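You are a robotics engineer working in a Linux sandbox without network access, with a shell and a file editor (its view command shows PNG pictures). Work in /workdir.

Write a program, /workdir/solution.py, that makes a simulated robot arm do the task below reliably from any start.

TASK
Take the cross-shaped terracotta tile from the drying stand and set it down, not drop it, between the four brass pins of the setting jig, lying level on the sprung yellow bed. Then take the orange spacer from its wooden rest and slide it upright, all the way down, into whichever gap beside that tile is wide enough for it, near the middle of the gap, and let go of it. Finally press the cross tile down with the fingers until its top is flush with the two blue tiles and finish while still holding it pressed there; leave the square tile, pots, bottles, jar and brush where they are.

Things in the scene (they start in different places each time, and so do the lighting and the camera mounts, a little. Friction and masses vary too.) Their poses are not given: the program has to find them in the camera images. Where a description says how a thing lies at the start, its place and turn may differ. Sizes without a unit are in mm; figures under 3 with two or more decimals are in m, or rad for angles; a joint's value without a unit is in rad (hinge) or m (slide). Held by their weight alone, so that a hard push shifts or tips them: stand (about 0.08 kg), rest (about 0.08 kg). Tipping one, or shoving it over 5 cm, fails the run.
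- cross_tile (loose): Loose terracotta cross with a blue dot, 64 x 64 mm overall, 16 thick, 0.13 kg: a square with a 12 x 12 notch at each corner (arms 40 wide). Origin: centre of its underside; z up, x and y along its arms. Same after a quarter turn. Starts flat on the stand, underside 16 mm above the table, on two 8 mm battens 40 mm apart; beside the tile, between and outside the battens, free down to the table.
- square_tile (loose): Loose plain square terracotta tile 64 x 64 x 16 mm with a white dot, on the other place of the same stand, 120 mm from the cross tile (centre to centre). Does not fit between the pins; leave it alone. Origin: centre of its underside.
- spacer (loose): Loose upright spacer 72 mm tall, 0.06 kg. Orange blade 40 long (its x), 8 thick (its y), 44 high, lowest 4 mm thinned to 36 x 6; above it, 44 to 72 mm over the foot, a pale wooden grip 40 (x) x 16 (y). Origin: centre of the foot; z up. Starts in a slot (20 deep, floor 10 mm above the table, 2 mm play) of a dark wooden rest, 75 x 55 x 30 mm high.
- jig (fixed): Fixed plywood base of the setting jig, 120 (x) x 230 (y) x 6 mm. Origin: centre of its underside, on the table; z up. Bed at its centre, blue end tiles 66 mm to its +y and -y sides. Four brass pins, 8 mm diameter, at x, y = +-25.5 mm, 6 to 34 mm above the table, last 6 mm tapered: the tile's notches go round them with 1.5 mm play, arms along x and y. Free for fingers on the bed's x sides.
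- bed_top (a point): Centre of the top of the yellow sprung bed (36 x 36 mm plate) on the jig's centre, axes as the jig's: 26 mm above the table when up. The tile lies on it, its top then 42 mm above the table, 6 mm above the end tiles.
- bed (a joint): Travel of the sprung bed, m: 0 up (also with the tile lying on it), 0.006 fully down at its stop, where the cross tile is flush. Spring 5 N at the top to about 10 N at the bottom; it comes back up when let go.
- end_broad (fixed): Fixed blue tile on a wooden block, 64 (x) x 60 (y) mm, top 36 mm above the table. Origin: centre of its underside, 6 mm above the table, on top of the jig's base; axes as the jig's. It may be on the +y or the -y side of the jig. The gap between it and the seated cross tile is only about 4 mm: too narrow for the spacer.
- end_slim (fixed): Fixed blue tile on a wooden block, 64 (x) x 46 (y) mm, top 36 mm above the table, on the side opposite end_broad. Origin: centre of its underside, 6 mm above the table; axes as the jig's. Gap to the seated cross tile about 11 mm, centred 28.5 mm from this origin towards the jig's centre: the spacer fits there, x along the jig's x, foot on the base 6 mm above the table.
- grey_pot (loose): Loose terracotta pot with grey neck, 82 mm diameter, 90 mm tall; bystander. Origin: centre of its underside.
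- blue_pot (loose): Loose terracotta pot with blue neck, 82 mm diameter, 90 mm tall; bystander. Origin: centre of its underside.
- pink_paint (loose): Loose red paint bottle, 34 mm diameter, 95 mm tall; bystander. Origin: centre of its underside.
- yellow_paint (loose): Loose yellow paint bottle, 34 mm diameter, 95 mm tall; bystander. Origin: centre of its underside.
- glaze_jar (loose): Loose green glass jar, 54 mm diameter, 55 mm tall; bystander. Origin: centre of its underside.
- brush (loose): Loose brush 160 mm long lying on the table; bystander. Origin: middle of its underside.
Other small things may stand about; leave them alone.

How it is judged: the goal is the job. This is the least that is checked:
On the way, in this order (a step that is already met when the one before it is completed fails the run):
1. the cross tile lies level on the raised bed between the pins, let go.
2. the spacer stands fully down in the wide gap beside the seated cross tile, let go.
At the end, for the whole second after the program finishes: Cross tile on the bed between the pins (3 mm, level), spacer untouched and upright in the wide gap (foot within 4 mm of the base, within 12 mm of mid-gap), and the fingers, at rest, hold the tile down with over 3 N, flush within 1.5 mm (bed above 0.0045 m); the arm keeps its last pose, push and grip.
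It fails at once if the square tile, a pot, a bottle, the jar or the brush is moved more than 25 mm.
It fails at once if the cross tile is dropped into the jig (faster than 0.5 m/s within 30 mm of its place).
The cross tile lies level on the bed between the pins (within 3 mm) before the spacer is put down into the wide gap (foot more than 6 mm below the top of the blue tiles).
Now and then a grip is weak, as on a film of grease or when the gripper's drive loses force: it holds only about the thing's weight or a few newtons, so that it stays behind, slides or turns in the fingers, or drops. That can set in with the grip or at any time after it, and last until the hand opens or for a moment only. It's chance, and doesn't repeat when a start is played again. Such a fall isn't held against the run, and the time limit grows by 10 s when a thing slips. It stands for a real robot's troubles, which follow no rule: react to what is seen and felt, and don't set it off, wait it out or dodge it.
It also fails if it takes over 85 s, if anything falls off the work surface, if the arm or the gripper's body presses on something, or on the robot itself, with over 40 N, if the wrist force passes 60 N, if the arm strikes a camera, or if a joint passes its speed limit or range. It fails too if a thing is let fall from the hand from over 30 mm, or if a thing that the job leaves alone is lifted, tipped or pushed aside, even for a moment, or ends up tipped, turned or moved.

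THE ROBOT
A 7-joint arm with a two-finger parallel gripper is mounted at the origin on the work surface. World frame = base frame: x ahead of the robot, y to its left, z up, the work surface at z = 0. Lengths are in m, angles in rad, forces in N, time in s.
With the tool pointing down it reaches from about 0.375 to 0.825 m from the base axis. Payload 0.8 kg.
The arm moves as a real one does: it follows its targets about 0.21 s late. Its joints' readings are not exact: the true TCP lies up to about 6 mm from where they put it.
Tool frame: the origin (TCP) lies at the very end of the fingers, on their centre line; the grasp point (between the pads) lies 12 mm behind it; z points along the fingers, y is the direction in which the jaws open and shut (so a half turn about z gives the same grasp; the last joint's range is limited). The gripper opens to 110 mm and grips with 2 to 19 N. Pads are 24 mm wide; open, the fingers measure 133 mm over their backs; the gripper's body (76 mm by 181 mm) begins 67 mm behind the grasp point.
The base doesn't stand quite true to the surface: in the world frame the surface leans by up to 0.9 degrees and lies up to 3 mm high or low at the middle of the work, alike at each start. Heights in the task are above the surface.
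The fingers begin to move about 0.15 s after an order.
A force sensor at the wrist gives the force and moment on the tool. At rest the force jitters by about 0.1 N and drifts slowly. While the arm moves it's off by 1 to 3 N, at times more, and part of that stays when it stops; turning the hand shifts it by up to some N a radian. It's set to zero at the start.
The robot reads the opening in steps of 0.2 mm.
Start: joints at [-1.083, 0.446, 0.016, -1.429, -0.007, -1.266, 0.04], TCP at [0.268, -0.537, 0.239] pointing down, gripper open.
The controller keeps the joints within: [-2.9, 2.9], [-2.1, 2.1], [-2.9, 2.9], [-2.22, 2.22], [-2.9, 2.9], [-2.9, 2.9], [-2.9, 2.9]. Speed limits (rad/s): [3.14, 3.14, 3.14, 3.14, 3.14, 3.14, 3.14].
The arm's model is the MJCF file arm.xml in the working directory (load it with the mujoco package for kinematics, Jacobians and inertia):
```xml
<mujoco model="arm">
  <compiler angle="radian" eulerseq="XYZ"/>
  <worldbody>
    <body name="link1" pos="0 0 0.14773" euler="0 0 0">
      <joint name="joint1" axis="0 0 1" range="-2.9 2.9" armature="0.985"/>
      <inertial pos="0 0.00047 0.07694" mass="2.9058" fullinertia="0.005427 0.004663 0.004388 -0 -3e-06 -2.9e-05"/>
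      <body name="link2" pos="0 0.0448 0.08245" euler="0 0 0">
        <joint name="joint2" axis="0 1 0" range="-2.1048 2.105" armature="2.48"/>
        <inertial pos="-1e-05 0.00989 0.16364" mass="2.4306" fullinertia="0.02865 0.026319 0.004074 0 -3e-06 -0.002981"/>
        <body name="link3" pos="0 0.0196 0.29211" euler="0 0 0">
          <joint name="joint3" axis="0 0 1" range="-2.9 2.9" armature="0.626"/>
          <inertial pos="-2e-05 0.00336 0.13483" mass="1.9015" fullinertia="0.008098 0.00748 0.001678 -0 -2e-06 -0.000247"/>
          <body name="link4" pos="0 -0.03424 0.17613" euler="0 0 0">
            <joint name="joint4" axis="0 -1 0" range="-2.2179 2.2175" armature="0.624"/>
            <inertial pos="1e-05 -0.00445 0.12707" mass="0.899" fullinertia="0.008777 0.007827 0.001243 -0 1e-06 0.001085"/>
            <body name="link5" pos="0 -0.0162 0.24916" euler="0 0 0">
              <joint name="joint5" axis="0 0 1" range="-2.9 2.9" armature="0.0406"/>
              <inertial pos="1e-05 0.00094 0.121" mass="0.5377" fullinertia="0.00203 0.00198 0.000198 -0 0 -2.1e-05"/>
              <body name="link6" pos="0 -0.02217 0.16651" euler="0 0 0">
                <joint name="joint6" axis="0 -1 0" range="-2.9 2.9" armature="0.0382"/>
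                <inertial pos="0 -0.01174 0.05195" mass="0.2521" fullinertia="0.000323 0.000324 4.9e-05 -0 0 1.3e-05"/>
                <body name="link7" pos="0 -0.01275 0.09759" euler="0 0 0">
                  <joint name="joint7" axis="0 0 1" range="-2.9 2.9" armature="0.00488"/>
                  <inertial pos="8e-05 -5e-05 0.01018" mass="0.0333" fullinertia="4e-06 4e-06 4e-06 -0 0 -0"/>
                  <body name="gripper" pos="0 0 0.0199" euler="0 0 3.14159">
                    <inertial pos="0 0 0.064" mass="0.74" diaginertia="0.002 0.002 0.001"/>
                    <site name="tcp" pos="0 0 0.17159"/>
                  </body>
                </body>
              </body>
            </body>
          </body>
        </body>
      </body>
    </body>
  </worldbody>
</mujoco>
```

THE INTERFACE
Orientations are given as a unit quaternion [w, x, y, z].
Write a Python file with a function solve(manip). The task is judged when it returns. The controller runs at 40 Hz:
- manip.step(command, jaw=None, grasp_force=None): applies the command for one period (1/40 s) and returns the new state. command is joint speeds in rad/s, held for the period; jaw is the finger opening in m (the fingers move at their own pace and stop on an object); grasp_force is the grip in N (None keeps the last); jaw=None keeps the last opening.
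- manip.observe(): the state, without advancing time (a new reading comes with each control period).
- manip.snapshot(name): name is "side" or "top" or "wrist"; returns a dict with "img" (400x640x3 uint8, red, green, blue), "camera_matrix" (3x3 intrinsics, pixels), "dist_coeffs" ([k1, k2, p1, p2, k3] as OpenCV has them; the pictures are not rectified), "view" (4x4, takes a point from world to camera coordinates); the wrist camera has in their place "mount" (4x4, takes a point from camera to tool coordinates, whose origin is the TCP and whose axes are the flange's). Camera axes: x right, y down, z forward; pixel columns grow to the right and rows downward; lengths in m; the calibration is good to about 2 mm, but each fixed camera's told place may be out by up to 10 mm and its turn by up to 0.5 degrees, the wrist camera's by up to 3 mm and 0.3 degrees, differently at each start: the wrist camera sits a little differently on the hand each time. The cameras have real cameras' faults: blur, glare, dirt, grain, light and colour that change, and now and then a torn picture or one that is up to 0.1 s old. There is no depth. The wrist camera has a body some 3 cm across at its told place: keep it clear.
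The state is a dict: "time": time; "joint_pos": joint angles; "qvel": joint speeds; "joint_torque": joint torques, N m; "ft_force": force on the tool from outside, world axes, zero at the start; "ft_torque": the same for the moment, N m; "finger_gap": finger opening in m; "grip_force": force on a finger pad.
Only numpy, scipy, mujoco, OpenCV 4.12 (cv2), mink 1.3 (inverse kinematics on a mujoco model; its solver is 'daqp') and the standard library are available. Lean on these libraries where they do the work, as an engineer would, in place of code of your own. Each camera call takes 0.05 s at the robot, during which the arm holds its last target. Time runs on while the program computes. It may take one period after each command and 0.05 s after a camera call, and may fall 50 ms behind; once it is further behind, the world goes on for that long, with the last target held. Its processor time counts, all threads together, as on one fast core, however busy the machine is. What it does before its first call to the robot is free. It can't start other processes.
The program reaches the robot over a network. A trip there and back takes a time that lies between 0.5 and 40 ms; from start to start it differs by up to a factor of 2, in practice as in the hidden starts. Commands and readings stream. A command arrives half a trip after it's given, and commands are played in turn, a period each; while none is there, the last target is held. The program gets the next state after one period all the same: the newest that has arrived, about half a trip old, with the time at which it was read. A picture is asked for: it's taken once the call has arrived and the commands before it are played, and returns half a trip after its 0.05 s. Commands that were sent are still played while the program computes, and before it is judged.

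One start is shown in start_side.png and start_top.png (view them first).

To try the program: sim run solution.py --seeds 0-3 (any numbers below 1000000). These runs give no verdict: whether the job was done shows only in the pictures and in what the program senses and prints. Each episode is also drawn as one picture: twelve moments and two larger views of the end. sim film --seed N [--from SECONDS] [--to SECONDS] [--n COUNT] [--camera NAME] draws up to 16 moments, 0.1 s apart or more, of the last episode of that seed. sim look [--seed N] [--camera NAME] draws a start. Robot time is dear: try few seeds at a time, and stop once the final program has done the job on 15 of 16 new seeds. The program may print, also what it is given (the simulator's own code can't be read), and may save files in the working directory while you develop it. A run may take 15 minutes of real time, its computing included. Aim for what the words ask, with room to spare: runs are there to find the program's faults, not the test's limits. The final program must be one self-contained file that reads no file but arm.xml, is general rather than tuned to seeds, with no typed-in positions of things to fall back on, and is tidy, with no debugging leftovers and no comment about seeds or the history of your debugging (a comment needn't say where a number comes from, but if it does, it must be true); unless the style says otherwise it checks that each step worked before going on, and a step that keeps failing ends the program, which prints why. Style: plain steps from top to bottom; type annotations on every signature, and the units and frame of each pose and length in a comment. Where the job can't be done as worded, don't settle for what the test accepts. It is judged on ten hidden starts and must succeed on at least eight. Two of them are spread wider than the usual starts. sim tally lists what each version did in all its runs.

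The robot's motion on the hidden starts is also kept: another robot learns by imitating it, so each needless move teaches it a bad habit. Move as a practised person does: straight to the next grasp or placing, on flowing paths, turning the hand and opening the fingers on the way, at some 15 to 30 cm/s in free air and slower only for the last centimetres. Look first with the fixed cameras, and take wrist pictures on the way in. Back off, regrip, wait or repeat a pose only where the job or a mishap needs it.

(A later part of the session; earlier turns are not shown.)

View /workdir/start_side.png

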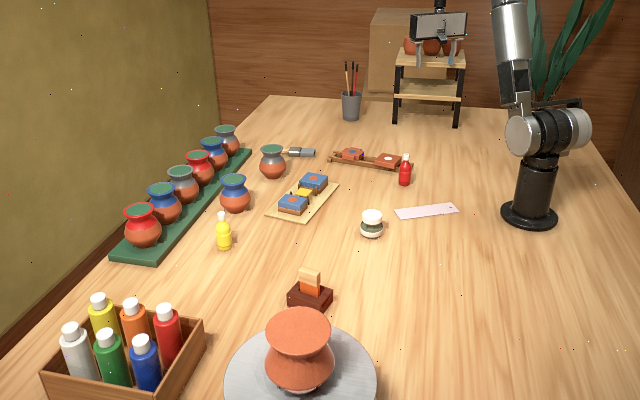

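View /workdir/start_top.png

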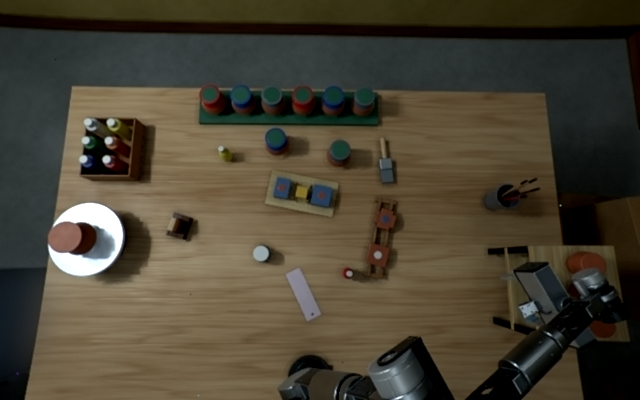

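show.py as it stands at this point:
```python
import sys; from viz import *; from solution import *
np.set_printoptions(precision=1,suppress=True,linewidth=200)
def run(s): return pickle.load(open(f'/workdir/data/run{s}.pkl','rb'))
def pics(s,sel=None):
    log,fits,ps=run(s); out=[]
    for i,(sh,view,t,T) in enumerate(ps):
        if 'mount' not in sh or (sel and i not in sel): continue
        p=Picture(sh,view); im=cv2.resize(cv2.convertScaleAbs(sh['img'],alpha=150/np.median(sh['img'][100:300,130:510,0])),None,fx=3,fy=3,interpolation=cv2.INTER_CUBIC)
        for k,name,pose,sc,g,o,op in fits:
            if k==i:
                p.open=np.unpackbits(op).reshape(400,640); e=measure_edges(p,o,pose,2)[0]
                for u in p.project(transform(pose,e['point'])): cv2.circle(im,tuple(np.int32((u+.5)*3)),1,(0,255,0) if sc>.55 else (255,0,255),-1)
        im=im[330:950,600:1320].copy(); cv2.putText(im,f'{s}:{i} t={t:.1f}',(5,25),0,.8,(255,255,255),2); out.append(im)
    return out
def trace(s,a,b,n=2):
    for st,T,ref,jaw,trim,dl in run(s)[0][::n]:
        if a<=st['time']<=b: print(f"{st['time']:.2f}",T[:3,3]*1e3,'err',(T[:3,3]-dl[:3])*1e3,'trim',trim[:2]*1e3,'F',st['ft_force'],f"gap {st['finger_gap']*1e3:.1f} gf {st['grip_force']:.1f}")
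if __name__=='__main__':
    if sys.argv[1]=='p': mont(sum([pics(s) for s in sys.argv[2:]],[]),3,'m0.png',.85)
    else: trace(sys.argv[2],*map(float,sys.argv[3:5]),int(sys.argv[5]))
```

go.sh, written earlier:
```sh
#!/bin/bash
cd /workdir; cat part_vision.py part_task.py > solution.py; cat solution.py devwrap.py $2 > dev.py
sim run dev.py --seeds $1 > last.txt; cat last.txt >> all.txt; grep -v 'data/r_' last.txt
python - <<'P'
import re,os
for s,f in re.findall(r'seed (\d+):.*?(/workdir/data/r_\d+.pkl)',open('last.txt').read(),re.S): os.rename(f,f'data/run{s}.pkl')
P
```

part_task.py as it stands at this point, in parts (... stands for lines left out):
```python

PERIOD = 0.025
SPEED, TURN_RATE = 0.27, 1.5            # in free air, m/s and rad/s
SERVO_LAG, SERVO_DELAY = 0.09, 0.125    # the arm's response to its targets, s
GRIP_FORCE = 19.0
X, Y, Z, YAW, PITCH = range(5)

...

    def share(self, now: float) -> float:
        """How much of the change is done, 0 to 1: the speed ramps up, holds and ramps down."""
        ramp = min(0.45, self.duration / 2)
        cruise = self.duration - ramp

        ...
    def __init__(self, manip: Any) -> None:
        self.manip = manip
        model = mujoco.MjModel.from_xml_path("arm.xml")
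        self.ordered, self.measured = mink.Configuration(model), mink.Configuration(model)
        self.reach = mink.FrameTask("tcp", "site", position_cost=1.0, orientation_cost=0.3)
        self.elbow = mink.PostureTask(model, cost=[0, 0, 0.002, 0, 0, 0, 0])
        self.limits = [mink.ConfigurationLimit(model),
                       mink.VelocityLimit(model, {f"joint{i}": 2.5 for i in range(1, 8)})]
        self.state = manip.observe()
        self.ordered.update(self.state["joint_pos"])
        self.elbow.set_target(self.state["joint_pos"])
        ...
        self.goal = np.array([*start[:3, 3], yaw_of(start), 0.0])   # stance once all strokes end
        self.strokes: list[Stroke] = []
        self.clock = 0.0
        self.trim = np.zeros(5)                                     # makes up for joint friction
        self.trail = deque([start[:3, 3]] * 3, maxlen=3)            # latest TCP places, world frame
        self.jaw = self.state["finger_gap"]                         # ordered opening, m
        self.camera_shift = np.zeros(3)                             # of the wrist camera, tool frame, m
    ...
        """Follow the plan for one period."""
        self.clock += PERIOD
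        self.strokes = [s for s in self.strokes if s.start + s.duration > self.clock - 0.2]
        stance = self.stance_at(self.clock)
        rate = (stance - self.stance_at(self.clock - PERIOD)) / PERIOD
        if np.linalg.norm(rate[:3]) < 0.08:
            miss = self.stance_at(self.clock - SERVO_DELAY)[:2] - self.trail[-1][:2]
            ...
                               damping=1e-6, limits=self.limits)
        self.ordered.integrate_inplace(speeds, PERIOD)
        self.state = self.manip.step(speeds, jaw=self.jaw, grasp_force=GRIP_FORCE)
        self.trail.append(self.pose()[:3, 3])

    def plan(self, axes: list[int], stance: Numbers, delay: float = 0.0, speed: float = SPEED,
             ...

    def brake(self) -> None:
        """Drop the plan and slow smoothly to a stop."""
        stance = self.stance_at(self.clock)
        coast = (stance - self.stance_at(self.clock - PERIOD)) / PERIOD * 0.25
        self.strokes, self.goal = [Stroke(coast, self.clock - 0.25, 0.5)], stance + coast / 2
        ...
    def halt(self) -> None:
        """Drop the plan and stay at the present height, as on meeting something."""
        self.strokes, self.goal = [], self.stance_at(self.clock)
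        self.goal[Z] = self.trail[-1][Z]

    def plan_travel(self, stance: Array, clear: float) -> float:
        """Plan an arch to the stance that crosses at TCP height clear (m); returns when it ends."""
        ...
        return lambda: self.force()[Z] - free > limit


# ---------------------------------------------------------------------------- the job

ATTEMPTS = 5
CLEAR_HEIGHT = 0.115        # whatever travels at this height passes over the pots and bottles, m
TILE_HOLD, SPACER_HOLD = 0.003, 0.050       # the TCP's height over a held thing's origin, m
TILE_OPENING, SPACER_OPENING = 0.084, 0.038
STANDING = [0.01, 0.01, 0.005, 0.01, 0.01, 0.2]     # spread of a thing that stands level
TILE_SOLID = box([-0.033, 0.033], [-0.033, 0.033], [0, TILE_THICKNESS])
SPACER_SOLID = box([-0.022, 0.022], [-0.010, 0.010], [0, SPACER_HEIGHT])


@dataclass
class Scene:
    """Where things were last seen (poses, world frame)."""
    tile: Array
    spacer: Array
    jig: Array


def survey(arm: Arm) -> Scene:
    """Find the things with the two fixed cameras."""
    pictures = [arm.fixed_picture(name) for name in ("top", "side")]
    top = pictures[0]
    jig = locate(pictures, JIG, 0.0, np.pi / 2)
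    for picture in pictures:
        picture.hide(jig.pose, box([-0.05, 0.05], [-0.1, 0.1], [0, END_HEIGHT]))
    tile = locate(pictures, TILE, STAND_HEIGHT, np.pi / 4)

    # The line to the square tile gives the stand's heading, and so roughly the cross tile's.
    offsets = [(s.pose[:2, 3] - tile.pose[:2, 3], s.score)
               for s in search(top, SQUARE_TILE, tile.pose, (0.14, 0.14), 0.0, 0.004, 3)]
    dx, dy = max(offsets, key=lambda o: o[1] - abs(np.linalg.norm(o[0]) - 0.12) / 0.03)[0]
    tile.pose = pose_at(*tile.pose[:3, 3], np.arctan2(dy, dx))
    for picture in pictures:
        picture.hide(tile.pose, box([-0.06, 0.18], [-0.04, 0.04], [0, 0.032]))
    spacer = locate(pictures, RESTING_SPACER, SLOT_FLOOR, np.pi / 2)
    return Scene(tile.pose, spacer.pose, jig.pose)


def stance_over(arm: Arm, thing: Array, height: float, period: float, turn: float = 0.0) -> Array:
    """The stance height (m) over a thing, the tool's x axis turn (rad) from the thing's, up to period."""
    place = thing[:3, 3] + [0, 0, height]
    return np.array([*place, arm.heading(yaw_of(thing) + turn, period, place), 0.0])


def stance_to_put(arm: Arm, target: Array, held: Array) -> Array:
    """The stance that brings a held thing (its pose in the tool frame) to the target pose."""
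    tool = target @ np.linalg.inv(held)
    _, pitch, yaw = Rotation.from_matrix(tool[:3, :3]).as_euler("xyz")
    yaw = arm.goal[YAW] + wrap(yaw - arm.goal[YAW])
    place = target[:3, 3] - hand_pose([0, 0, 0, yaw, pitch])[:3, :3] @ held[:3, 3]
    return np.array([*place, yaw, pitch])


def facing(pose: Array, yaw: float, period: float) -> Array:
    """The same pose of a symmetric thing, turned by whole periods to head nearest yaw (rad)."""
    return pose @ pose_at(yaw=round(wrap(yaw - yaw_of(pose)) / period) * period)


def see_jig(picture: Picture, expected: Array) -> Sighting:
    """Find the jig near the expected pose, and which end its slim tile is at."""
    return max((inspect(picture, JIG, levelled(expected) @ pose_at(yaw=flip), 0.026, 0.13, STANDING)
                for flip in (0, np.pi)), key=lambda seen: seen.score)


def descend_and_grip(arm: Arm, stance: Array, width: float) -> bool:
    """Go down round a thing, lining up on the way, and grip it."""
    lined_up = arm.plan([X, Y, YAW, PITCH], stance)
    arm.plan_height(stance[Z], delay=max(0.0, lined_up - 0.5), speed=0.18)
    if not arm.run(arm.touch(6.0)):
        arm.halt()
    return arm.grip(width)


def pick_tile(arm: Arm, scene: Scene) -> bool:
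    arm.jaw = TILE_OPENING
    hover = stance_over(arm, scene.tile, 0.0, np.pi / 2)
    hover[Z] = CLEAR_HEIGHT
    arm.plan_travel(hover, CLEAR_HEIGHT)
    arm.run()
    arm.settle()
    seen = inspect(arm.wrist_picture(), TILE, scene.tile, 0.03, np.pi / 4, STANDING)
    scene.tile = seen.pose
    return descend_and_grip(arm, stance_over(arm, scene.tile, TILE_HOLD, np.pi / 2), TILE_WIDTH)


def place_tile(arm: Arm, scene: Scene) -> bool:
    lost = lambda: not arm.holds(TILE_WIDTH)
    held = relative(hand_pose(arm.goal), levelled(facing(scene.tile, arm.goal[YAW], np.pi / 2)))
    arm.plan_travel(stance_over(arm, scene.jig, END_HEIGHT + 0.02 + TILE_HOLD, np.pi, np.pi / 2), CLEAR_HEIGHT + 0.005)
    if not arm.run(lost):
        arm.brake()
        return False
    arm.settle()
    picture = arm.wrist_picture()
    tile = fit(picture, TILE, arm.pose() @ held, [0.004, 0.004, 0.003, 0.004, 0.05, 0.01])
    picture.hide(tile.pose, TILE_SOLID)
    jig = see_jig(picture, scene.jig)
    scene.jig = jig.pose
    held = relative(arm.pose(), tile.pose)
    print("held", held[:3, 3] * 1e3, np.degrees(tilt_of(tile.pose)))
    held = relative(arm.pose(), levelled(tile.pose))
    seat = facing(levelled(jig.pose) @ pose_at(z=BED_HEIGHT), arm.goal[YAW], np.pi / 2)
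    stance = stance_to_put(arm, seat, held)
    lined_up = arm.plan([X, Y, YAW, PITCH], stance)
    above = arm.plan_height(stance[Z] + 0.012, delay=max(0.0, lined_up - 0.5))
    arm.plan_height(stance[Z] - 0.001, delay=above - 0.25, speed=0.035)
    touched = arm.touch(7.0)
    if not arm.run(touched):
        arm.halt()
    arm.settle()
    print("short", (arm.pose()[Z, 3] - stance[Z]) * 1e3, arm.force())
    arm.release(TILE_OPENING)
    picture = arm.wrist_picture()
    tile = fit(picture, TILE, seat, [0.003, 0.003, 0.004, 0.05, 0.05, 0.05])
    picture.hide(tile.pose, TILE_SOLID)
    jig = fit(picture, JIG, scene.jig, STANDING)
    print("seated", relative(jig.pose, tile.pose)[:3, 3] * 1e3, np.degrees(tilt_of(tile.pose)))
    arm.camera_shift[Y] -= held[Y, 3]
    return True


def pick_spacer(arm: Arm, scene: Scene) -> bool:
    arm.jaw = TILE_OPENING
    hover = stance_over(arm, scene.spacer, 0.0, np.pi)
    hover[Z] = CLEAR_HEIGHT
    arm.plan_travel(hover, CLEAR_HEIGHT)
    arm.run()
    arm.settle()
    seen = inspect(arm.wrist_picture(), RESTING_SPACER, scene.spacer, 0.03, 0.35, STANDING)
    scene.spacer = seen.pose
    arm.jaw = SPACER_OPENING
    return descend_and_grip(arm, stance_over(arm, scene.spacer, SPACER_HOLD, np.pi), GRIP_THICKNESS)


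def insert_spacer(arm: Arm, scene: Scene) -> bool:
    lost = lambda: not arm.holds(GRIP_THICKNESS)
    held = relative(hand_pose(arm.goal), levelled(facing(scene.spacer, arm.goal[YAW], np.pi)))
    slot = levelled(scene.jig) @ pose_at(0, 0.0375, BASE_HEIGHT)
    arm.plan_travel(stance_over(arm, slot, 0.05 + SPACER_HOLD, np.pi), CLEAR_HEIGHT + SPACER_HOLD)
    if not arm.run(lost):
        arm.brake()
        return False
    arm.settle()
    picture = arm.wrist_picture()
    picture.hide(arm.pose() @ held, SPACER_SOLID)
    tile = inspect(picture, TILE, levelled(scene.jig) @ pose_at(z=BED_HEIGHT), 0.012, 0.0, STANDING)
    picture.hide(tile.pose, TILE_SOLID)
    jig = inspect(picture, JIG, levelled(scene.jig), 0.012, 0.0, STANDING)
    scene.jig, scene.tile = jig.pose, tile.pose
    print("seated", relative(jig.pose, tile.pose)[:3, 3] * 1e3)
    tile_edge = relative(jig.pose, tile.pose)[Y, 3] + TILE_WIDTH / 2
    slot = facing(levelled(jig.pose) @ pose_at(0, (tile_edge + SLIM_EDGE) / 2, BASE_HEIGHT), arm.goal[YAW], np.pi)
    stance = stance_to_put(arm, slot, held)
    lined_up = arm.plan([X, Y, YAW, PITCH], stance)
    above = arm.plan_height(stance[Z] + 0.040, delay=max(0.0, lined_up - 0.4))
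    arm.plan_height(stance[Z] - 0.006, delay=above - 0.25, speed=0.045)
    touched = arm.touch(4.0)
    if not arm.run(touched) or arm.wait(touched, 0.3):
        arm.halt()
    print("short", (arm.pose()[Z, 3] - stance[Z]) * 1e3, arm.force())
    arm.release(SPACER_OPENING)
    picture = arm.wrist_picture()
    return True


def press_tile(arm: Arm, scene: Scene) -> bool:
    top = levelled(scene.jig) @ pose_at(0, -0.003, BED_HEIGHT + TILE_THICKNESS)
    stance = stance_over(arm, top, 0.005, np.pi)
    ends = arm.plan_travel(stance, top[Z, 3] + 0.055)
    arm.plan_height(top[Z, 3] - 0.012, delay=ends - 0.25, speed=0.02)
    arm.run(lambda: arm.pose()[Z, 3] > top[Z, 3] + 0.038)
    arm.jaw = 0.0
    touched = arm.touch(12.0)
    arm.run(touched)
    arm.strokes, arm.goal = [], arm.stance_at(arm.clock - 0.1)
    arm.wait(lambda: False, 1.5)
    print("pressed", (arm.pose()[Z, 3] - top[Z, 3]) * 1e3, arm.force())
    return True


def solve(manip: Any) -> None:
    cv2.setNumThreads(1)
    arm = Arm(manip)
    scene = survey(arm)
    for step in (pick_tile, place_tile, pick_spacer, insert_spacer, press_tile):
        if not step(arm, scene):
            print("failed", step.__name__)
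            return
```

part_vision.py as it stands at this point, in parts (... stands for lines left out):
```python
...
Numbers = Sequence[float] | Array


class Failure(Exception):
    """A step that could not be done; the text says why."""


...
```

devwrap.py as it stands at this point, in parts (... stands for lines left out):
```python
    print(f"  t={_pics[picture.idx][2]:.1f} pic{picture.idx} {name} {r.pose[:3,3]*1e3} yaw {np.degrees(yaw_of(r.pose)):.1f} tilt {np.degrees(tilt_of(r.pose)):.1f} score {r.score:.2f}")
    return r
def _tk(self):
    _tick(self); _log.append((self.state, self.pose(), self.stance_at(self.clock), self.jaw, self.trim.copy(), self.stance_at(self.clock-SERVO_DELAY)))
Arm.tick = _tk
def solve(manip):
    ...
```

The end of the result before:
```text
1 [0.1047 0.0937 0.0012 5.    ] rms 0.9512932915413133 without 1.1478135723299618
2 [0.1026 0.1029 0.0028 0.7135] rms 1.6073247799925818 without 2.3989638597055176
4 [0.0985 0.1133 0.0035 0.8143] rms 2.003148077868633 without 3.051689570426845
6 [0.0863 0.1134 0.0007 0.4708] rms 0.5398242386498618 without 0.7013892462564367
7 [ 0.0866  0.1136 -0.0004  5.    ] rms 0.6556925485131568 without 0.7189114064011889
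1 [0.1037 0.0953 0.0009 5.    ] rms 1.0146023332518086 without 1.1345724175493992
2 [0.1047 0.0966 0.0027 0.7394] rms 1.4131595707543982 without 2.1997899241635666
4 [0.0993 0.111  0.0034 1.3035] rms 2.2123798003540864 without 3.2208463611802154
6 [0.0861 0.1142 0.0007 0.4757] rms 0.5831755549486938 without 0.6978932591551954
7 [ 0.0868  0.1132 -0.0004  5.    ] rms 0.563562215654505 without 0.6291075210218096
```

```bash
cd /workdir; python - <<'E'
s=open('part_task.py').read()
a=s.index('        stance = self.stance_at(self.clock)\n        rate'); b=s.index('        self.trail.append')
s=s[:a]+'''        self.reach.set_target(mink.SE3.from_matrix(hand_pose(self.stance_at(self.clock))))
        speeds = mink.solve_ik(self.planned, [self.reach, self.elbow], PERIOD, "daqp",
                               damping=1e-6, limits=self.limits)
        self.planned.integrate_inplace(speeds, PERIOD)
        lead = SERVO_LAG * speeds + FRICTION_LAG * np.tanh(speeds / 0.005)
        command = speeds + (lead - self.lead) / PERIOD
        self.lead = lead
        self.state = self.manip.step(command, jaw=self.jaw, grasp_force=GRIP_FORCE)
'''+s[b:]
s=s.replace('self.ordered','self.planned')
s=s.replace('''        self.trim = np.zeros(5)                                     # makes up for joint friction
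''','''        self.lead = np.zeros(7)                                     # of targets over the plan, rad
''')
s=s.replace("SERVO_LAG, SERVO_DELAY = 0.09, 0.125    # the arm's response to its targets, s\n","""SERVO_LAG = 0.09                        # time constant of the joints' response, s
FRICTION_LAG = np.array([1.2, 2.6, 0, 3.4, 0, 0.7, 0]) * 1e-3   # how far friction holds each back, rad
""")
s=s.replace('''        ramp = min(0.45''','''        ramp = min(0.45''')
s=s.replace('''        self.goal[Z] = self.trail[-1][Z]
''','''        self.plan([Z], np.full(5, self.trail[-1][Z]), duration=4 * PERIOD)
''')
a=s.index('# ---------------------------------------------------------------------------- the job')
s=s[:a]+'''# ---------------------------------------------------------------------------- the job

ATTEMPTS = 5
CLEAR_HEIGHT = 0.115        # whatever travels at this height passes over the pots and bottles, m
TILE_HOLD, SPACER_HOLD = 0.003, 0.050       # the TCP's height over a held thing's origin, m
WIDE_OPENING, NARROW_OPENING = 0.084, 0.038
TILE_TOP = BED_HEIGHT + TILE_THICKNESS      # of the seated tile, over the table, m
GOOD_FIT = 0.5

# How far a thing may be from its expected pose, along (m) and about (rad) its own axes.
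STANDING = [0.01, 0.01, 0.005, 0.01, 0.01, 0.2]
FALLEN = [0.01, 0.01, 0.02, 0.1, 0.1, 0.2]
IN_FINGERS = [0.004, 0.004, 0.003, 0.004, 0.05, 0.01]
ON_BED = [0.003, 0.003, 0.0002, 0.003, 0.003, 0.05]

TILE_SOLID = box([-0.033, 0.033], [-0.033, 0.033], [0, TILE_THICKNESS])
SPACER_SOLID = box([-0.022, 0.022], [-0.010, 0.010], [0, SPACER_HEIGHT])


@dataclass
class Scene:
    """Where things were last seen (poses, world frame)."""
    tile: Array
    spacer: Array
    jig: Array
    held: Array | None = None       # pose of the thing in the fingers, tool frame
    lost: bool = False              # the thing being handled has to be looked for afresh


def survey(arm: Arm) -> Scene:
    """Find the things with the two fixed cameras."""
    pictures = [arm.fixed_picture(name) for name in ("top", "side")]
    top = pictures[0]
    jig = locate(pictures, JIG, 0.0, np.pi / 2)
    for picture in pictures:
        picture.hide(jig.pose, box([-0.05, 0.05], [-0.1, 0.1], [0, END_HEIGHT]))
    tile = locate(pictures, TILE, STAND_HEIGHT, np.pi / 4)

    # The line to the square tile gives the stand's heading, and so roughly the cross tile's.
    offsets = [(s.pose[:2, 3] - tile.pose[:2, 3], s.score)
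               for s in search(top, SQUARE_TILE, tile.pose, (0.14, 0.14), 0.0, 0.004, 3)]
    dx, dy = max(offsets, key=lambda o: o[1] - abs(np.linalg.norm(o[0]) - 0.12) / 0.03)[0]
    tile.pose = pose_at(*tile.pose[:3, 3], np.arctan2(dy, dx))
    for picture in pictures:
        picture.hide(tile.pose, box([-0.06, 0.18], [-0.04, 0.04], [0, 0.032]))
    spacer = locate(pictures, RESTING_SPACER, SLOT_FLOOR, np.pi / 2)
    return Scene(tile.pose, spacer.pose, jig.pose)


def stance_over(arm: Arm, thing: Array, height: float, period: float, turn: float = 0.0) -> Array:
    """The stance height (m) over a thing, the tool's x axis turn (rad) from the thing's, up to period."""
    place = thing[:3, 3] + [0, 0, height]
    return np.array([*place, arm.heading(yaw_of(thing) + turn, period, place), 0.0])


def stance_to_put(arm: Arm, target: Array, held: Array) -> Array:
    """The stance that brings a held thing (its pose in the tool frame) to the target pose."""
    tool = target @ np.linalg.inv(held)
    _, pitch, yaw = Rotation.from_matrix(tool[:3, :3]).as_euler("xyz")
    yaw = arm.goal[YAW] + wrap(yaw - arm.goal[YAW])
    place = target[:3, 3] - hand_pose([0, 0, 0, yaw, pitch])[:3, :3] @ held[:3, 3]
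    return np.array([*place, yaw, pitch])


def facing(pose: Array, yaw: float, period: float) -> Array:
    """The same pose of a symmetric thing, turned by whole periods to head nearest yaw (rad)."""
    return pose @ pose_at(yaw=round(wrap(yaw - yaw_of(pose)) / period) * period)


def see_jig(picture: Picture, expected: Array) -> Sighting:
    """Find the jig near the expected pose, and which end its slim tile is at."""
    jig = inspect(picture, JIG, levelled(expected), 0.026, 0.13, STANDING)
    broadness = 0.0     # of the +y end tile over the -y one: the blue reaches further out on it
    for end in (1, -1):
        spots = [[[x, end * y, END_HEIGHT] for x in np.linspace(-0.026, 0.026, 9)] for y in (0.084, 0.0925)]
        colours, seen = picture.sample(picture.colour, picture.project(transform(jig.pose, np.array(spots))))
        inner, outer = colours @ BLUE
        broadness += end * np.sum(seen.all(axis=0) * np.clip(outer - inner / 2, -0.3, 0.3))
    return fit(picture, JIG, jig.pose @ pose_at(yaw=np.pi), STANDING) if broadness > 0 else jig


def look_down_on(arm: Arm, stance: Array) -> Picture:
    """Bring the open hand over a stance, at the clear height, and take a wrist picture."""
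    arm.jaw = WIDE_OPENING
    arm.plan_travel(np.array([*stance[:2], CLEAR_HEIGHT, *stance[YAW:]]), CLEAR_HEIGHT)
    arm.run()
    arm.settle()
    return arm.wrist_picture()


def grasp(arm: Arm, scene: Scene, thing: Array, stance: Array, width: float) -> None:
    """Go down round a thing (its pose) of the given width (m), lining up on the way, and grip it."""
    lined_up = arm.plan([X, Y, YAW, PITCH], stance)
    arm.plan_height(stance[Z], delay=max(0.0, lined_up - 0.5), speed=0.18)
    if not arm.run(arm.touch(6.0)):
        arm.halt()
    if not arm.grip(width):
        arm.release(arm.gap() + 0.02)
        raise Mishap("the fingers did not close on it properly")
    scene.held = relative(arm.pose(), thing)


def carry(arm: Arm, scene: Scene, stance: Array, clear: float, width: float) -> Picture:
    """Carry the held thing (width, m) to a stance, crossing at TCP height clear (m), and look."""
    arm.plan_travel(stance, clear)
    if not arm.run(lambda: arm.gap() < width - 0.005):
        arm.brake()
        scene.held, scene.lost = None, True
        raise Mishap("it slipped out of the fingers")
    arm.settle()
    return arm.wrist_picture()


def lower(arm: Arm, stance: Array, entry: float, speed: float, force: float) -> float:
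    """Line up over a stance and lower the hand until it is pushed up by force (N).

    From entry (m) over the stance it goes at speed (m/s), and the last 3 mm at a creep.
    Returns how far over the stance it stopped, m.
    """
    lined_up = arm.plan([X, Y, YAW, PITCH], stance)
    entered = arm.plan_height(stance[Z] + entry, delay=max(0.0, lined_up - 0.4))
    near = arm.plan_height(stance[Z] + 0.004, delay=entered - 0.25, speed=speed)
    arm.plan_height(stance[Z] - 0.006, delay=near - 0.3, speed=0.014)
    touched = arm.touch(force)
    arm.run(seconds=entered - 0.1)
    if not arm.run(touched) or arm.wait(touched, 0.2):
        arm.halt()
    return arm.pose()[Z, 3] - stance[Z]


def is_seated(tile: Sighting, jig: Array) -> bool:
    """Whether the tile lies level on the bed of the jig (its pose), between the pins."""
    on_bed = relative(jig @ pose_at(z=BED_HEIGHT), tile.pose)
    return bool(tile.score > GOOD_FIT and np.abs(on_bed[:2, 3]).max() < 0.004 and on_bed[Z, 3] < 0.005
                and tilt_of(on_bed) < 0.1 and abs(wrap(yaw_of(on_bed), np.pi / 2)) < 0.12)


def pick_tile(arm: Arm, scene: Scene) -> None:
    picture = look_down_on(arm, stance_over(arm, scene.tile, 0.0, np.pi / 2))
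    tile = inspect(picture, TILE, scene.tile, 0.03, np.pi / 4, STANDING)
    if tile.score < GOOD_FIT:
        raise Mishap("the wrist camera does not show it")
    stance = stance_over(arm, tile.pose, TILE_HOLD, np.pi / 2)
    scene.tile = facing(tile.pose, stance[YAW], np.pi / 2)
    grasp(arm, scene, scene.tile, stance, TILE_WIDTH)


def place_tile(arm: Arm, scene: Scene) -> None:
    hover = stance_over(arm, scene.jig, END_HEIGHT + 0.018 + TILE_HOLD, np.pi, np.pi / 2)
    picture = carry(arm, scene, hover, CLEAR_HEIGHT + TILE_HOLD, TILE_WIDTH)
    tile = fit(picture, TILE, arm.pose() @ scene.held, IN_FINGERS)
    picture.hide(tile.pose, TILE_SOLID)
    jig = see_jig(picture, scene.jig)
    scene.jig = jig.pose
    held = relative(arm.pose(), levelled(tile.pose))
    print("held", held[:3, 3] * 1e3)
    seat = facing(levelled(jig.pose) @ pose_at(z=BED_HEIGHT), arm.goal[YAW], np.pi / 2)
    short = lower(arm, stance_to_put(arm, seat, held), 0.012, 0.035, 2.5)
    print("short", round(short * 1e3, 1), arm.force())
    arm.release(WIDE_OPENING)
    scene.held = None
    picture = arm.wrist_picture()
    tile = fit(picture, TILE, seat, [0.003, 0.003, 0.004, 0.05, 0.05, 0.05])
    print("seated", relative(jig.pose, tile.pose)[:3, 3] * 1e3, is_seated(tile, jig.pose))
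    arm.camera_shift[Y] -= held[Y, 3]


def pick_spacer(arm: Arm, scene: Scene) -> None:
    picture = look_down_on(arm, stance_over(arm, scene.spacer, 0.0, np.pi))
    spacer = inspect(picture, RESTING_SPACER, scene.spacer, 0.03, 0.35, STANDING)
    arm.jaw = NARROW_OPENING
    stance = stance_over(arm, spacer.pose, SPACER_HOLD, np.pi)
    scene.spacer = facing(levelled(spacer.pose), stance[YAW], np.pi)
    grasp(arm, scene, scene.spacer, stance, GRIP_THICKNESS)
    scene.held = motion([scene.held[X, 3], 0, scene.held[Z, 3], np.pi, 0, 0])


def insert_spacer(arm: Arm, scene: Scene) -> None:
    slot = levelled(scene.jig) @ pose_at(0, (TILE_WIDTH / 2 + SLIM_EDGE) / 2)
    hover = stance_over(arm, slot, TILE_TOP + 0.024 + SPACER_HOLD, np.pi)
    picture = carry(arm, scene, hover, CLEAR_HEIGHT + SPACER_HOLD, GRIP_THICKNESS)
    picture.hide(arm.pose() @ scene.held, SPACER_SOLID)
    jig = see_jig(picture, scene.jig)
    tile = fit(picture, TILE, jig.pose @ pose_at(z=BED_HEIGHT), ON_BED)
    scene.jig, scene.tile = jig.pose, tile.pose
    print("seated", relative(jig.pose, tile.pose)[:3, 3] * 1e3, is_seated(tile, jig.pose))
    tile_edge = relative(jig.pose, tile.pose)[Y, 3] + TILE_WIDTH / 2
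    slot = levelled(jig.pose @ pose_at(0, (tile_edge + SLIM_EDGE) / 2, END_HEIGHT)) @ pose_at(z=BASE_HEIGHT - END_HEIGHT)
    stance = stance_to_put(arm, facing(slot, arm.goal[YAW], np.pi), scene.held)
    short = lower(arm, stance, 0.044, 0.05, 3.5)
    print("short", round(short * 1e3, 1), arm.force())
    arm.release(NARROW_OPENING)
    scene.held = None
    picture = arm.wrist_picture()
    fit(picture, GRIP_TOP, slot, [0.003, 0.003, 0.004, 0.03, 0.03, 0.05])


def press_tile(arm: Arm, scene: Scene) -> None:
    top = levelled(scene.jig) @ pose_at(0, -0.003, TILE_TOP)
    stance = stance_over(arm, top, 0.004, np.pi)
    ends = arm.plan_travel(stance, top[Z, 3] + 0.055)
    arm.plan_height(top[Z, 3] - 0.014, delay=ends - 0.25, speed=0.014)
    pressed = arm.touch(11.5)
    arm.run(lambda: arm.pose()[Z, 3] > top[Z, 3] + 0.038)
    arm.jaw = 0.0
    arm.run(pressed)
    arm.strokes, arm.goal = [], arm.stance_at(arm.clock - 0.05)
    arm.wait(lambda: False, 0.5)
    print("pressed", round((arm.pose()[Z, 3] - top[Z, 3]) * 1e3, 1), arm.force())


def solve(manip: Any) -> None:
    cv2.setNumThreads(1)
    arm = Arm(manip)
    scene = survey(arm)
    try:
        for step in (pick_tile, place_tile, pick_spacer, insert_spacer, press_tile):
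            step(arm, scene)
    except Mishap as mishap:
        print("MISHAP", step.__name__, mishap)
        arm.wait(lambda: False, 0.7)
        arm.wrist_picture(); arm.fixed_picture("top"); arm.fixed_picture("side")
'''
open('part_task.py','w').write(s)
s=open('part_vision.py').read().replace('class Failure','class Mishap').replace('A step that could not be done','A try at a step that went wrong')
open('part_vision.py','w').write(s)
s=open('devwrap.py').read().replace('self.trim.copy()','np.zeros(2)').replace('SERVO_DELAY','0.125')
open('devwrap.py','w').write(s)
E
./go.sh 0-3; python show.py t 0 2 14 4 | cut -c1-48,62-
```

```text
seed 0: ran (19.62 s, 0.29 s of it while the program computed)
  peaks (forces smoothed over 0.04 s; joint_speed as a share of its limit): {'wrist_N': 17.93, 'joint_speed': 0.5}
  printed:
      t=2.1 pic2 TILE [ 332.4 -264.7   13.6] yaw 100.7 tilt 0.1 score 1.00
      t=6.3 pic3 TILE [514.4  28.4  56. ] yaw 76.6 tilt 1.1 score 0.95
      t=6.3 pic3 JIG [519.1  13.5   5.3] yaw -14.4 tilt 0.5 score 0.98
    held [0.4 1.6 0.8]
    short -2.7 [-1.4 -0.8  1.8]
      t=7.7 pic4 TILE [518.8  13.4  29.5] yaw 75.9 tilt 0.7 score 0.99
    seated [-0.3  0.  24.2] True
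      t=10.4 pic5 RESTING_SPACER [472.4 473.9  17.5] yaw 18.2 tilt 0.3 score 0.75
      t=14.1 pic6 JIG [516.1  18.    4.8] yaw -14.1 tilt 0.8 score 0.82
      t=14.1 pic6 TILE [515.   19.1  30.8] yaw -15.5 tilt 0.8 score 0.80
    seated [-1.3  1.1 26. ] True
    short -0.3 [-1.2  0.5  4.6]
      t=16.0 pic7 GRIP_TOP [525.   53.7  11.1] yaw -14.3 tilt 0.3 score 0.21
    pressed -7.1 [-6.1  0.5 17. ]
seed 1: ran (18.39 s, 0.33 s of it while the program computed)
  peaks (forces smoothed over 0.04 s; joint_speed as a share of its limit): {'wrist_N': 20.88, 'joint_speed': 0.44}
  printed:
      t=2.7 pic2 TILE [ 628.1 -226.1   17.4] yaw -151.4 tilt 0.1 score 1.00
      t=6.6 pic3 TILE [441.4  60.8  56.2] yaw -76.3 tilt 0.2 score 0.86
      t=6.6 pic3 JIG [445.1  66.6   3.7] yaw 12.7 tilt 0.7 score 0.73
    held [ 0.4 -1.4  1.3]
    short -1.4 [-0.6  0.4  3.1]
      t=7.9 pic4 TILE [444.9  65.7  29.7] yaw -77.3 tilt 0.6 score 0.92
    seated [-0.2 -0.6 26.1] True
      t=9.9 pic5 RESTING_SPACER [507.8 357.7  15.1] yaw -39.1 tilt 1.0 score 0.67
      t=13.1 pic6 JIG [441.7  63.3   1.6] yaw 12.4 tilt 0.1 score 0.60
      t=13.1 pic6 TILE [440.6  63.1  27.6] yaw 13.0 tilt 0.1 score 1.00
    seated [-1.1 -0.  26. ] True
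    short 0.7 [-1.4  1.1  6.7]
      t=14.9 pic7 GRIP_TOP [431.6  98.6   4.6] yaw 12.7 tilt 0.9 score 1.00
    pressed -4.6 [-3.9  2.  20.7]
seed 2: ran (18.09 s, 0.33 s of it while the program computed)
  peaks (forces smoothed over 0.04 s; joint_speed as a share of its limit): {'wrist_N': 14.61, 'joint_speed': 0.28}
  printed:
      t=2.2 pic2 TILE [ 536.2 -369.4   14.3] yaw -4.0 tilt 0.1 score 1.00
      t=6.4 pic3 TILE [622.1  59.3  56.2] yaw -103.3 tilt 0.4 score 0.92
      t=6.4 pic3 JIG [614.3  54.7   5.7] yaw -12.6 tilt 1.0 score 0.89
    held [ 2.2  1.2 -0.2]
    short -1.2 [-0.7  0.1  2.4]
      t=7.7 pic4 TILE [613.9  53.6  30.7] yaw -102.5 tilt 0.7 score 0.99
    seated [-0.2 -0.8 25. ] True
      t=9.8 pic5 RESTING_SPACER [546.  358.4  19.3] yaw -20.5 tilt 0.1 score 0.83
      t=12.9 pic6 JIG [611.9  52.9   5.2] yaw -12.2 tilt 0.7 score 0.80
      t=12.9 pic6 TILE [610.5  52.6  31.3] yaw -12.7 tilt 0.7 score 0.95
    seated [-1.4 -0.3 26. ] True
    short 2.7 [-0.7  0.3  2.8]
      t=14.5 pic7 GRIP_TOP [619.9  88.2  13.7] yaw -13.6 tilt 0.2 score 0.41
    pressed -6.1 [-3.  -2.4 14. ]
seed 3: ran (18.06 s, 0.33 s of it while the program computed)
  peaks (forces smoothed over 0.04 s; joint_speed as a share of its limit): {'wrist_N': 17.6, 'joint_speed': 0.32}
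  printed:
      t=2.5 pic2 TILE [ 500.  -164.1   17.2] yaw 178.6 tilt 0.0 score 0.98
      t=6.1 pic3 TILE [523.4  76.9  55.7] yaw -85.3 tilt 0.1 score 0.94
      t=6.1 pic3 JIG [522.4  97.3   4.3] yaw 2.2 tilt 0.7 score 0.68
    held [0.6 0.9 1.1]
    short -0.2 [-1.3 -0.4  2.8]
      t=7.3 pic4 TILE [522.   96.2  31.6] yaw -88.2 tilt 1.4 score 0.93
    seated [-0.3 -0.7 27.3] True
      t=9.3 pic5 RESTING_SPACER [511.1 413.   19.4] yaw -0.0 tilt 0.5 score 0.74
      t=12.5 pic6 JIG [520.8  97.6   6.5] yaw 1.9 tilt 0.6 score 0.77
      t=12.5 pic6 TILE [521.5  97.1  32.4] yaw 2.2 tilt 0.6 score 0.92
    seated [ 0.4 -0.4 26. ] True
    short 0.4 [-1.8  0.3  5.8]
      t=14.4 pic7 GRIP_TOP [517.8 136.3  17.4] yaw 1.2 tilt 1.0 score 0.20
    pressed -8.2 [-5.4 -1.4 16.7]
seed 0 drawn, picture: /workdir/pics/film_33_0.png
seed 1 drawn, picture: /workdir/pics/film_33_1.png
seed 2 drawn, picture: /workdir/pics/film_33_2.png
seed 3 drawn, picture: /workdir/pics/film_33_3.png
4 run
2.02 [ 331.9 -240.2  115.9] err [0.  0.3 0.6] tr[-0.8  0.6 -0.5] gap 84.0 gf 0.0
2.17 [ 332.3 -239.9  115.6] err [0.3 0.1 0.6] tr[-0.8  0.2 -0.6] gap 84.0 gf 0.0
2.27 [ 332.2 -239.9  115.5] err [0.2 0.1 0.5] tr[-0.9  0.2 -0.2] gap 84.0 gf 0.0
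2.37 [ 331.7 -240.1  114.5] err [-0.3  0.4 -0.5] F [-1.   0.1 -0.8] gap 84.0 gf 0.0
2.47 [ 331.  -242.3  113.7] err [-1.1  0.4 -1.3] F [-0.6  0.6 -0.1] gap 84.0 gf 0.0
2.57 [ 331.  -246.9  113.7] err [-1.2 -0.1 -1.3] F [-0.5 -0.1  0.3] gap 84.0 gf 0.0
2.67 [ 331.  -252.7  113. ] err [-1.2 -0.3 -1.6] F [-1.   0.2 -0. ] gap 84.0 gf 0.0
2.77 [ 331.5 -258.1  108.7] err [-0.8 -0.2 -2.4] F [ 0.1  1.1 -0.7] gap 84.0 gf 0.0
2.87 [ 333.5 -262.8   99.6] err [ 1.1 -0.8 -2.4] F [-0.7 -1.3  0.8] gap 84.0 gf 0.0
2.97 [ 334.2 -264.6   84.6] err [ 1.9 -0.5 -2.8] F [-0.5  0.1  0.8] gap 84.0 gf 0.0
3.07 [ 333.8 -264.2   66.3] err [ 1.4  0.5 -3.4] F [-0.8  0.2  0.1] gap 84.0 gf 0.0
3.17 [ 333.3 -263.9   48.2] err [ 0.9  0.8 -3.6] F [-1.3 -0.2 -1. ] gap 84.0 gf 0.0
3.27 [ 332.8 -263.7   32.3] err [ 0.4  1.  -3.1] F [-0.7 -0.3  0.2] gap 84.0 gf 0.0
3.37 [ 332.4 -263.4   21.3] err [-0.   1.3 -2.4] F [-1.3 -1.3 -0.6] gap 84.0 gf 0.0
3.47 [ 331.9 -263.3   16.2] err [-0.5  1.4 -1.7] F [-1.6  0.2 -0.3] gap 84.0 gf 0.0
3.57 [ 332.2 -263.6   15.6] err [-0.2  1.1 -1. ] F [-1.3 -0.1 -0.1] gap 84.0 gf 0.0
3.67 [ 332.2 -263.6   15.6] err [-0.2  1.1 -1. ] F [-1.2  0.1 -0.2] gap 80.8 gf 0.0
3.77 [ 332.  -263.9   15.6] err [-0.4  0.8 -1. ] F [-1.3 -0.  -0.2] gap 68.6 gf 0.0
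3.87 [ 331.9 -264.    15.6] err [-0.5  0.7 -1. ] F [-0.9  0.4  0.5] gap 63.8 gf 19.0
3.97 [ 331.8 -264.1   15.7] err [-0.6  0.6 -0.9] F [-1.6 -0.  -2. ] gap 63.8 gf 19.0
4.07 [ 331.3 -264.    17.7] err [-1.1  0.7  0.4] F [-0.9 -0.2 -1.5] gap 63.8 gf 19.0
4.17 [ 330.8 -263.9   27. ] err [-1.6  0.8  2.5] F [-1.3 -1.1 -2.8] gap 63.8 gf 19.0
4.27 [ 331.3 -264.7   46.5] err [-1.1  0.   4.6] F [-0.7 -1.2 -2.1] gap 63.8 gf 19.0
4.37 [ 331.8 -265.1   72.6] err [-0.6 -0.4  5.5] F [-2.   0.  -2.3] gap 63.8 gf 19.0
4.47 [ 332.6 -265.7   97.8] err [ 0.1 -1.2  5.3] F [-1.3  0.1 -1.6] gap 63.8 gf 19.0
4.57 [ 335.5 -262.3  114.3] err [ 0.6 -1.5  4.3] F [-0.8 -0.9 -1.2] gap 63.8 gf 19.0
4.67 [ 342.3 -250.7  120.1] err [ 1.  -0.5  2.8] F [-1.9 -1.6 -2.2] gap 63.8 gf 19.0
4.77 [ 354.4 -233.   120.9] err [ 2.2 -0.5  2.9] F [-2.5 -2.4 -1. ] gap 63.8 gf 19.0
4.87 [ 368.3 -210.2  120.9] err [ 2.4 -0.   2.9] F [-0.5 -1.3 -1.2] gap 63.8 gf 19.0
4.97 [ 381.3 -186.1  120.2] err [1.3 1.1 2.2] tr[-0.8 -0.6 -1. ] gap 63.8 gf 19.0
5.07 [ 395.6 -163.   120. ] err [1.6 1.2 2. ] tr[-0.8 -1.6 -3.3] gap 63.8 gf 19.0
5.17 [ 410.1 -140.   120.1] err [1.9 1.2 2.1] tr[-1.9 -2.9 -2.9] gap 63.8 gf 19.0
5.27 [ 424.4 -116.9  120.1] err [2.1 1.2 2.1] tr[-0.1 -2.3 -1.6] gap 63.8 gf 19.0
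5.37 [438.7 -93.9 120.1] err [2.2 1.2 2.1] trim .5 -0.8 -1.3] gap 63.8 gf 19.0
5.47 [452.9 -70.9 120.1] err [2.3 1.2 2.1] trim .9 -1.  -1.4] gap 63.8 gf 19.0
5.57 [467.1 -47.8 120.1] err [2.4 1.3 2.1] trim .7 -2.  -0.7] gap 63.8 gf 19.0
5.67 [481.3 -24.8 120.1] err [2.5 1.3 2.1] trim .4 -0.8 -0.5] gap 63.8 gf 19.0
5.77 [494.8  -2.9 120.1] err [2.4 0.9 2.1] trim .  -1.5 -1.3] gap 63.8 gf 19.0
5.87 [505.7  14.2 119.3] err [2.4 0.5 1.5] trim .1 -1.6 -0.6] gap 63.8 gf 19.0
5.97 [512.3  24.7 110.6] err [ 2.6  0.5 -0.6] tr[-0.1 -0.6  0.5] gap 63.8 gf 19.0
6.07 [516.5  28.6  91.9] err [ 4.7  0.9 -0.9] tr[-0.1  0.2 -0.6] gap 63.8 gf 19.0
6.17 [514.6  28.7  70.1] err [ 2.6  0.7 -0.8] tr[-1.4 -1.4 -1.9] gap 63.8 gf 19.0
6.27 [512.6  28.4  58.3] err [ 0.6  0.4 -0.5] tr[-1.7 -1.5 -2.9] gap 63.8 gf 19.0
6.42 [512.9  28.4  56.8] err [ 0.9  0.4 -0.2] tr[-0.7 -0.7 -1.6] gap 63.8 gf 19.0
6.52 [512.9  28.4  56.8] err [ 0.9  0.4 -0.2] tr[-1.1 -1.1 -1.5] gap 63.8 gf 19.0
6.62 [514.3  26.8  55.1] err [ 1.6  0.7 -0.2] tr[-1.1  0.1 -0.7] gap 63.8 gf 19.0
6.72 [515.4  19.8  47.1] err [-0.   0.8 -1.2] tr[-0.6 -1.7 -1.3] gap 63.8 gf 19.0
6.82 [516.2  14.4  40.2] err [-1.1  0.5 -1.9] tr[-1.1 -1.7 -2.4] gap 63.8 gf 19.0
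6.92 [517.1  13.5  37.2] err [-0.4 -0.  -1.8] tr[-1.4 -0.8 -1.1] gap 63.8 gf 19.0
7.02 [517.9  13.6  35.5] err [ 0.4  0.1 -1. ] tr[-1.1 -1.1 -1.7] gap 63.8 gf 19.0
7.12 [518.3  13.6  34.5] err [ 0.9  0.1 -0.7] tr[-1.1 -0.8 -1.4] gap 63.8 gf 19.0
7.22 [518.6  13.6  33.5] err [ 1.2  0.1 -0.6] tr[-0.8 -0.6 -1.5] gap 63.8 gf 19.0
7.32 [517.7  13.5  31.7] err [ 0.2 -0.  -1. ] tr[-0.7 -1.3 -1.5] gap 63.8 gf 19.0
7.42 [516.9  13.2  29.8] err [-0.6 -0.3 -1.4] tr[-1.2 -1.2 -1.7] gap 63.8 gf 19.0
7.52 [517.1  13.1  29. ] err [-0.4 -0.4 -0.2] tr[-1.1 -0.8  2.9] gap 63.8 gf 19.0
7.62 [517.1  13.1  28.9] err [-0.3 -0.4 -0.5] tr[-0.6 -0.8 -0.6] gap 64.9 gf 0.0
7.77 [517.2  13.1  28.9] err [-0.3 -0.4 -0.6] tr[-0.3 -0.9 -0.2] gap 81.0 gf 0.0
7.87 [517.2  13.1  28.9] err [-0.3 -0.4 -0.6] tr[-0.3 -0.9 -0.1] gap 83.6 gf 0.0
7.97 [515.4  13.   31.8] err [-2.1 -0.6  0. ] tr[-1.1 -1.1 -1. ] gap 84.0 gf 0.0
8.07 [514.8  12.7  46.5] err [-2.6 -0.8  2.3] tr[-1.6 -0.2 -1.1] gap 84.0 gf 0.0
8.17 [516.   12.6  71.7] err [-1.4 -1.   4. ] tr[-2.2 -1.2  0.1] gap 84.0 gf 0.0
8.27 [517.5  12.7  97.4] err [ 0.1 -1.   4. ] tr[-0.5 -1.5  0.4] gap 84.0 gf 0.0
8.37 [518.3  16.9 113.1] err [ 1.1 -0.4  3.1] tr[-1.2 -2.9  0.5] gap 84.0 gf 0.0
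8.47 [517.2  29.4 116.8] err [0.7 0.6 1.9] trim .6 -2.2  0. ] gap 84.0 gf 0.0
8.57 [515.2  50.3 116.9] err [0.  1.5 1.9] trim .2 -2.2 -1.1] gap 84.0 gf 0.0
8.67 [513.6  76.5 116.7] err [0.  1.9 1.7] trim .9 -2.1 -1.4] gap 84.0 gf 0.0
8.77 [511.9 103.8 116.6] err [0.1 2.3 1.6] trim .7 -1.1 -0.4] gap 84.0 gf 0.0
8.87 [510.2 131.  116.5] err [0.1 2.5 1.5] trim .8 -0.9 -1.5] gap 84.0 gf 0.0
8.97 [508.6 158.1 116.4] err [0.1 2.7 1.4] trim .7 -2.5  1.2] gap 84.0 gf 0.0
9.07 [506.9 185.1 116.4] err [0.2 2.7 1.4] trim .8 -2.   0.4] gap 84.0 gf 0.0
9.17 [505.2 212.1 116.4] err [0.2 2.8 1.4] trim .6 -1.3 -0.5] gap 84.0 gf 0.0
9.27 [503.5 239.1 116.4] err [0.3 2.9 1.4] trim .1 -0.9 -0. ] gap 84.0 gf 0.0
9.37 [501.8 266.1 116.4] err [0.3 2.9 1.4] trim .2 -0.7 -0.2] gap 84.0 gf 0.0
9.47 [500.1 293.1 116.4] err [0.3 3.  1.4] trim .6 -1.7  0.1] gap 84.0 gf 0.0
9.57 [498.4 320.1 116.4] err [0.3 3.  1.4] trim .4 -1.2  0.1] gap 84.0 gf 0.0
9.67 [496.7 347.1 116.4] err [0.3 3.1 1.4] trim .7 -1.6  1.1] gap 84.0 gf 0.0
9.77 [495.  374.1 116.4] err [0.3 3.1 1.4] trim .5  0.   0.1] gap 84.0 gf 0.0
9.87 [493.3 401.  116.4] err [0.3 3.1 1.4] trim .6 -0.8 -0.6] gap 84.0 gf 0.0
9.97 [491.7 427.7 116.4] err [0.4 2.9 1.4] trim .   0.4 -1.3] gap 84.0 gf 0.0
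10.07 [490.3 451.1 116.3] err [0.6 2.  1.3] trim0.7  0.8 -1. ] gap 84.0 gf 0.0
10.17 [489.4 466.9 116.1] err [0.7 0.9 1.1] trim1.5  1.2 -0.6] gap 84.0 gf 0.0
10.27 [489.  474.2 116.1] err [ 0.9 -0.1  1.1] t [-1.5 -0.3 -0.5] gap 84.0 gf 0.0
10.37 [489.2 475.4 116.2] err [ 1.2 -0.6  1.2] t [-1.2 -0.8  0.2] gap 84.0 gf 0.0
10.52 [489.2 475.4 116.2] err [ 1.2 -0.6  1.2] t [-1.  -0.3 -0.1] gap 84.0 gf 0.0
10.62 [488.8 476.7 115.2] err [1.7 0.8 1. ] trim0.1 -0.6  0.9] gap 80.8 gf 0.0
10.72 [481.3 476.2 105.8] err [ 0.8  1.2 -1.4] t [-0.9 -0.9  2.2] gap 68.6 gf 0.0
10.82 [474.2 475.   91.7] err [ 0.6  1.  -0.7] t [-1.9 -1.6  0.2] gap 54.6 gf 0.0
10.92 [472.8 473.9  76.5] err [ 0.4  0.1 -0.5] t [-0.1 -0.9 -0.9] gap 41.6 gf 0.0
11.02 [471.9 473.1  67.4] err [-0.5 -0.7 -1.4] t [-0.9 -0.7 -0.8] gap 38.5 gf 0.0
11.12 [472.1 473.2  66.3] err [-0.3 -0.6 -1.2] t [-1.4 -0.6 -0.4] gap 38.1 gf 0.0
11.22 [472.1 473.2  66.3] err [-0.3 -0.6 -1.2] t [-1.4 -0.3 -0.6] gap 32.2 gf 0.0
11.32 [472.1 473.2  66.3] err [-0.3 -0.6 -1.2] t [-1.5 -0.7 -0.5] gap 19.2 gf 0.0
11.42 [472.1 473.2  66.3] err [-0.3 -0.6 -1.2] t [-1.5 -0.8 -0.2] gap 15.9 gf 19.0
11.52 [472.1 473.2  66.4] err [-0.3 -0.6 -1.2] t [-1.3 -0.4 -1. ] gap 15.9 gf 19.0
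11.62 [471.5 472.6  69.4] err [-0.9 -1.3  0.1] t [-1.6 -0.9 -1.5] gap 15.9 gf 19.0
11.72 [471.6 473.2  82.6] err [-0.8 -0.7  3.1] t [-1.  -1.3 -1.2] gap 15.9 gf 19.0
11.82 [472.3 474.  106.1] err [-0.1  0.1  5.9] t [-1.9 -1.1 -0.8] gap 15.9 gf 19.0
11.92 [473.  474.4 133.4] err [0.6 0.6 6.8] trim0.4 -0.6  0.6] gap 15.9 gf 19.0
12.02 [473.9 473.3 155.8] err [1.3 0.7 6.5] trim1.1 -0.8 -0.5] gap 15.9 gf 19.0
12.12 [475.9 466.2 167.9] err [2.4 0.9 6. ] trim0.3  0.6  0.4] gap 15.9 gf 19.0
12.22 [477.6 448.4 169.7] err [ 2.  -1.1  4.7] t [-1.2 -0.3  0.2] gap 15.9 gf 19.0
12.32 [480.1 423.4 168.3] err [ 1.4 -2.7  3.3] t [-0.6  0.4 -1.1] gap 15.9 gf 19.0
12.42 [483.6 396.2 168.1] err [ 1.4 -3.3  3.1] t [-2.4  1.3 -0.6] gap 15.9 gf 19.0
12.52 [487.3 369.1 168.1] err [ 1.5 -3.6  3.1] t [-1.4  1.3 -1.1] gap 15.9 gf 19.0
12.62 [490.9 342.2 168.1] err [ 1.6 -3.7  3.1] t [-1.7  0.4  0.3] gap 15.9 gf 19.0
12.72 [494.5 315.3 168. ] err [ 1.7 -3.8  3. ] t [-1.7 -0.9 -1.2] gap 15.9 gf 19.0
12.82 [498.1 288.5 168. ] err [ 1.7 -3.9  3. ] t [-1.6 -0.7 -1. ] gap 15.9 gf 19.0
12.92 [501.6 261.7 167.9] err [ 1.7 -3.9  2.9] t [-1.  -0.8 -1.3] gap 15.9 gf 19.0
13.02 [505.2 234.9 167.9] err [ 1.8 -4.   2.9] t [-0.2 -1.8 -1.4] gap 15.9 gf 19.0
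13.12 [508.7 208.  167.9] err [ 1.7 -4.1  2.9] t [-1.8  0.7 -0.1] gap 15.9 gf 19.0
13.22 [512.3 181.2 167.8] err [ 1.8 -4.1  2.8] t [-1.1 -0.3 -0. ] gap 15.9 gf 19.0
13.32 [515.8 154.4 167.8] err [ 1.8 -4.2  2.8] t [-0.6 -0.6 -0.6] gap 15.9 gf 19.0
13.42 [519.3 127.5 167.8] err [ 1.8 -4.3  2.8] t [-0.2  1.  -0.4] gap 15.9 gf 19.0
13.52 [522.9 100.8 167.8] err [ 1.8 -4.2  2.8] t [-1.7  1.4 -0.6] gap 15.9 gf 19.0
13.62 [526.   76.7 167.7] err [ 1.6 -3.5  2.7] t [-1.4 -0.1 -1.9] gap 15.9 gf 19.0
13.72 [529.   59.4 166.4] err [ 2.2 -2.5  2.3] t [-1.   0.  -0.1] gap 15.9 gf 19.0
13.82 [530.2  51.  154.5] err [ 2.2 -1.4  0.4] t [-1.4 -1.5 -0.2] gap 15.9 gf 19.0
13.92 [528.9  48.9 135.5] err [ 0.5 -1.  -0.7] t [-1.7 -1.3 -1.6] gap 15.9 gf 19.0
```

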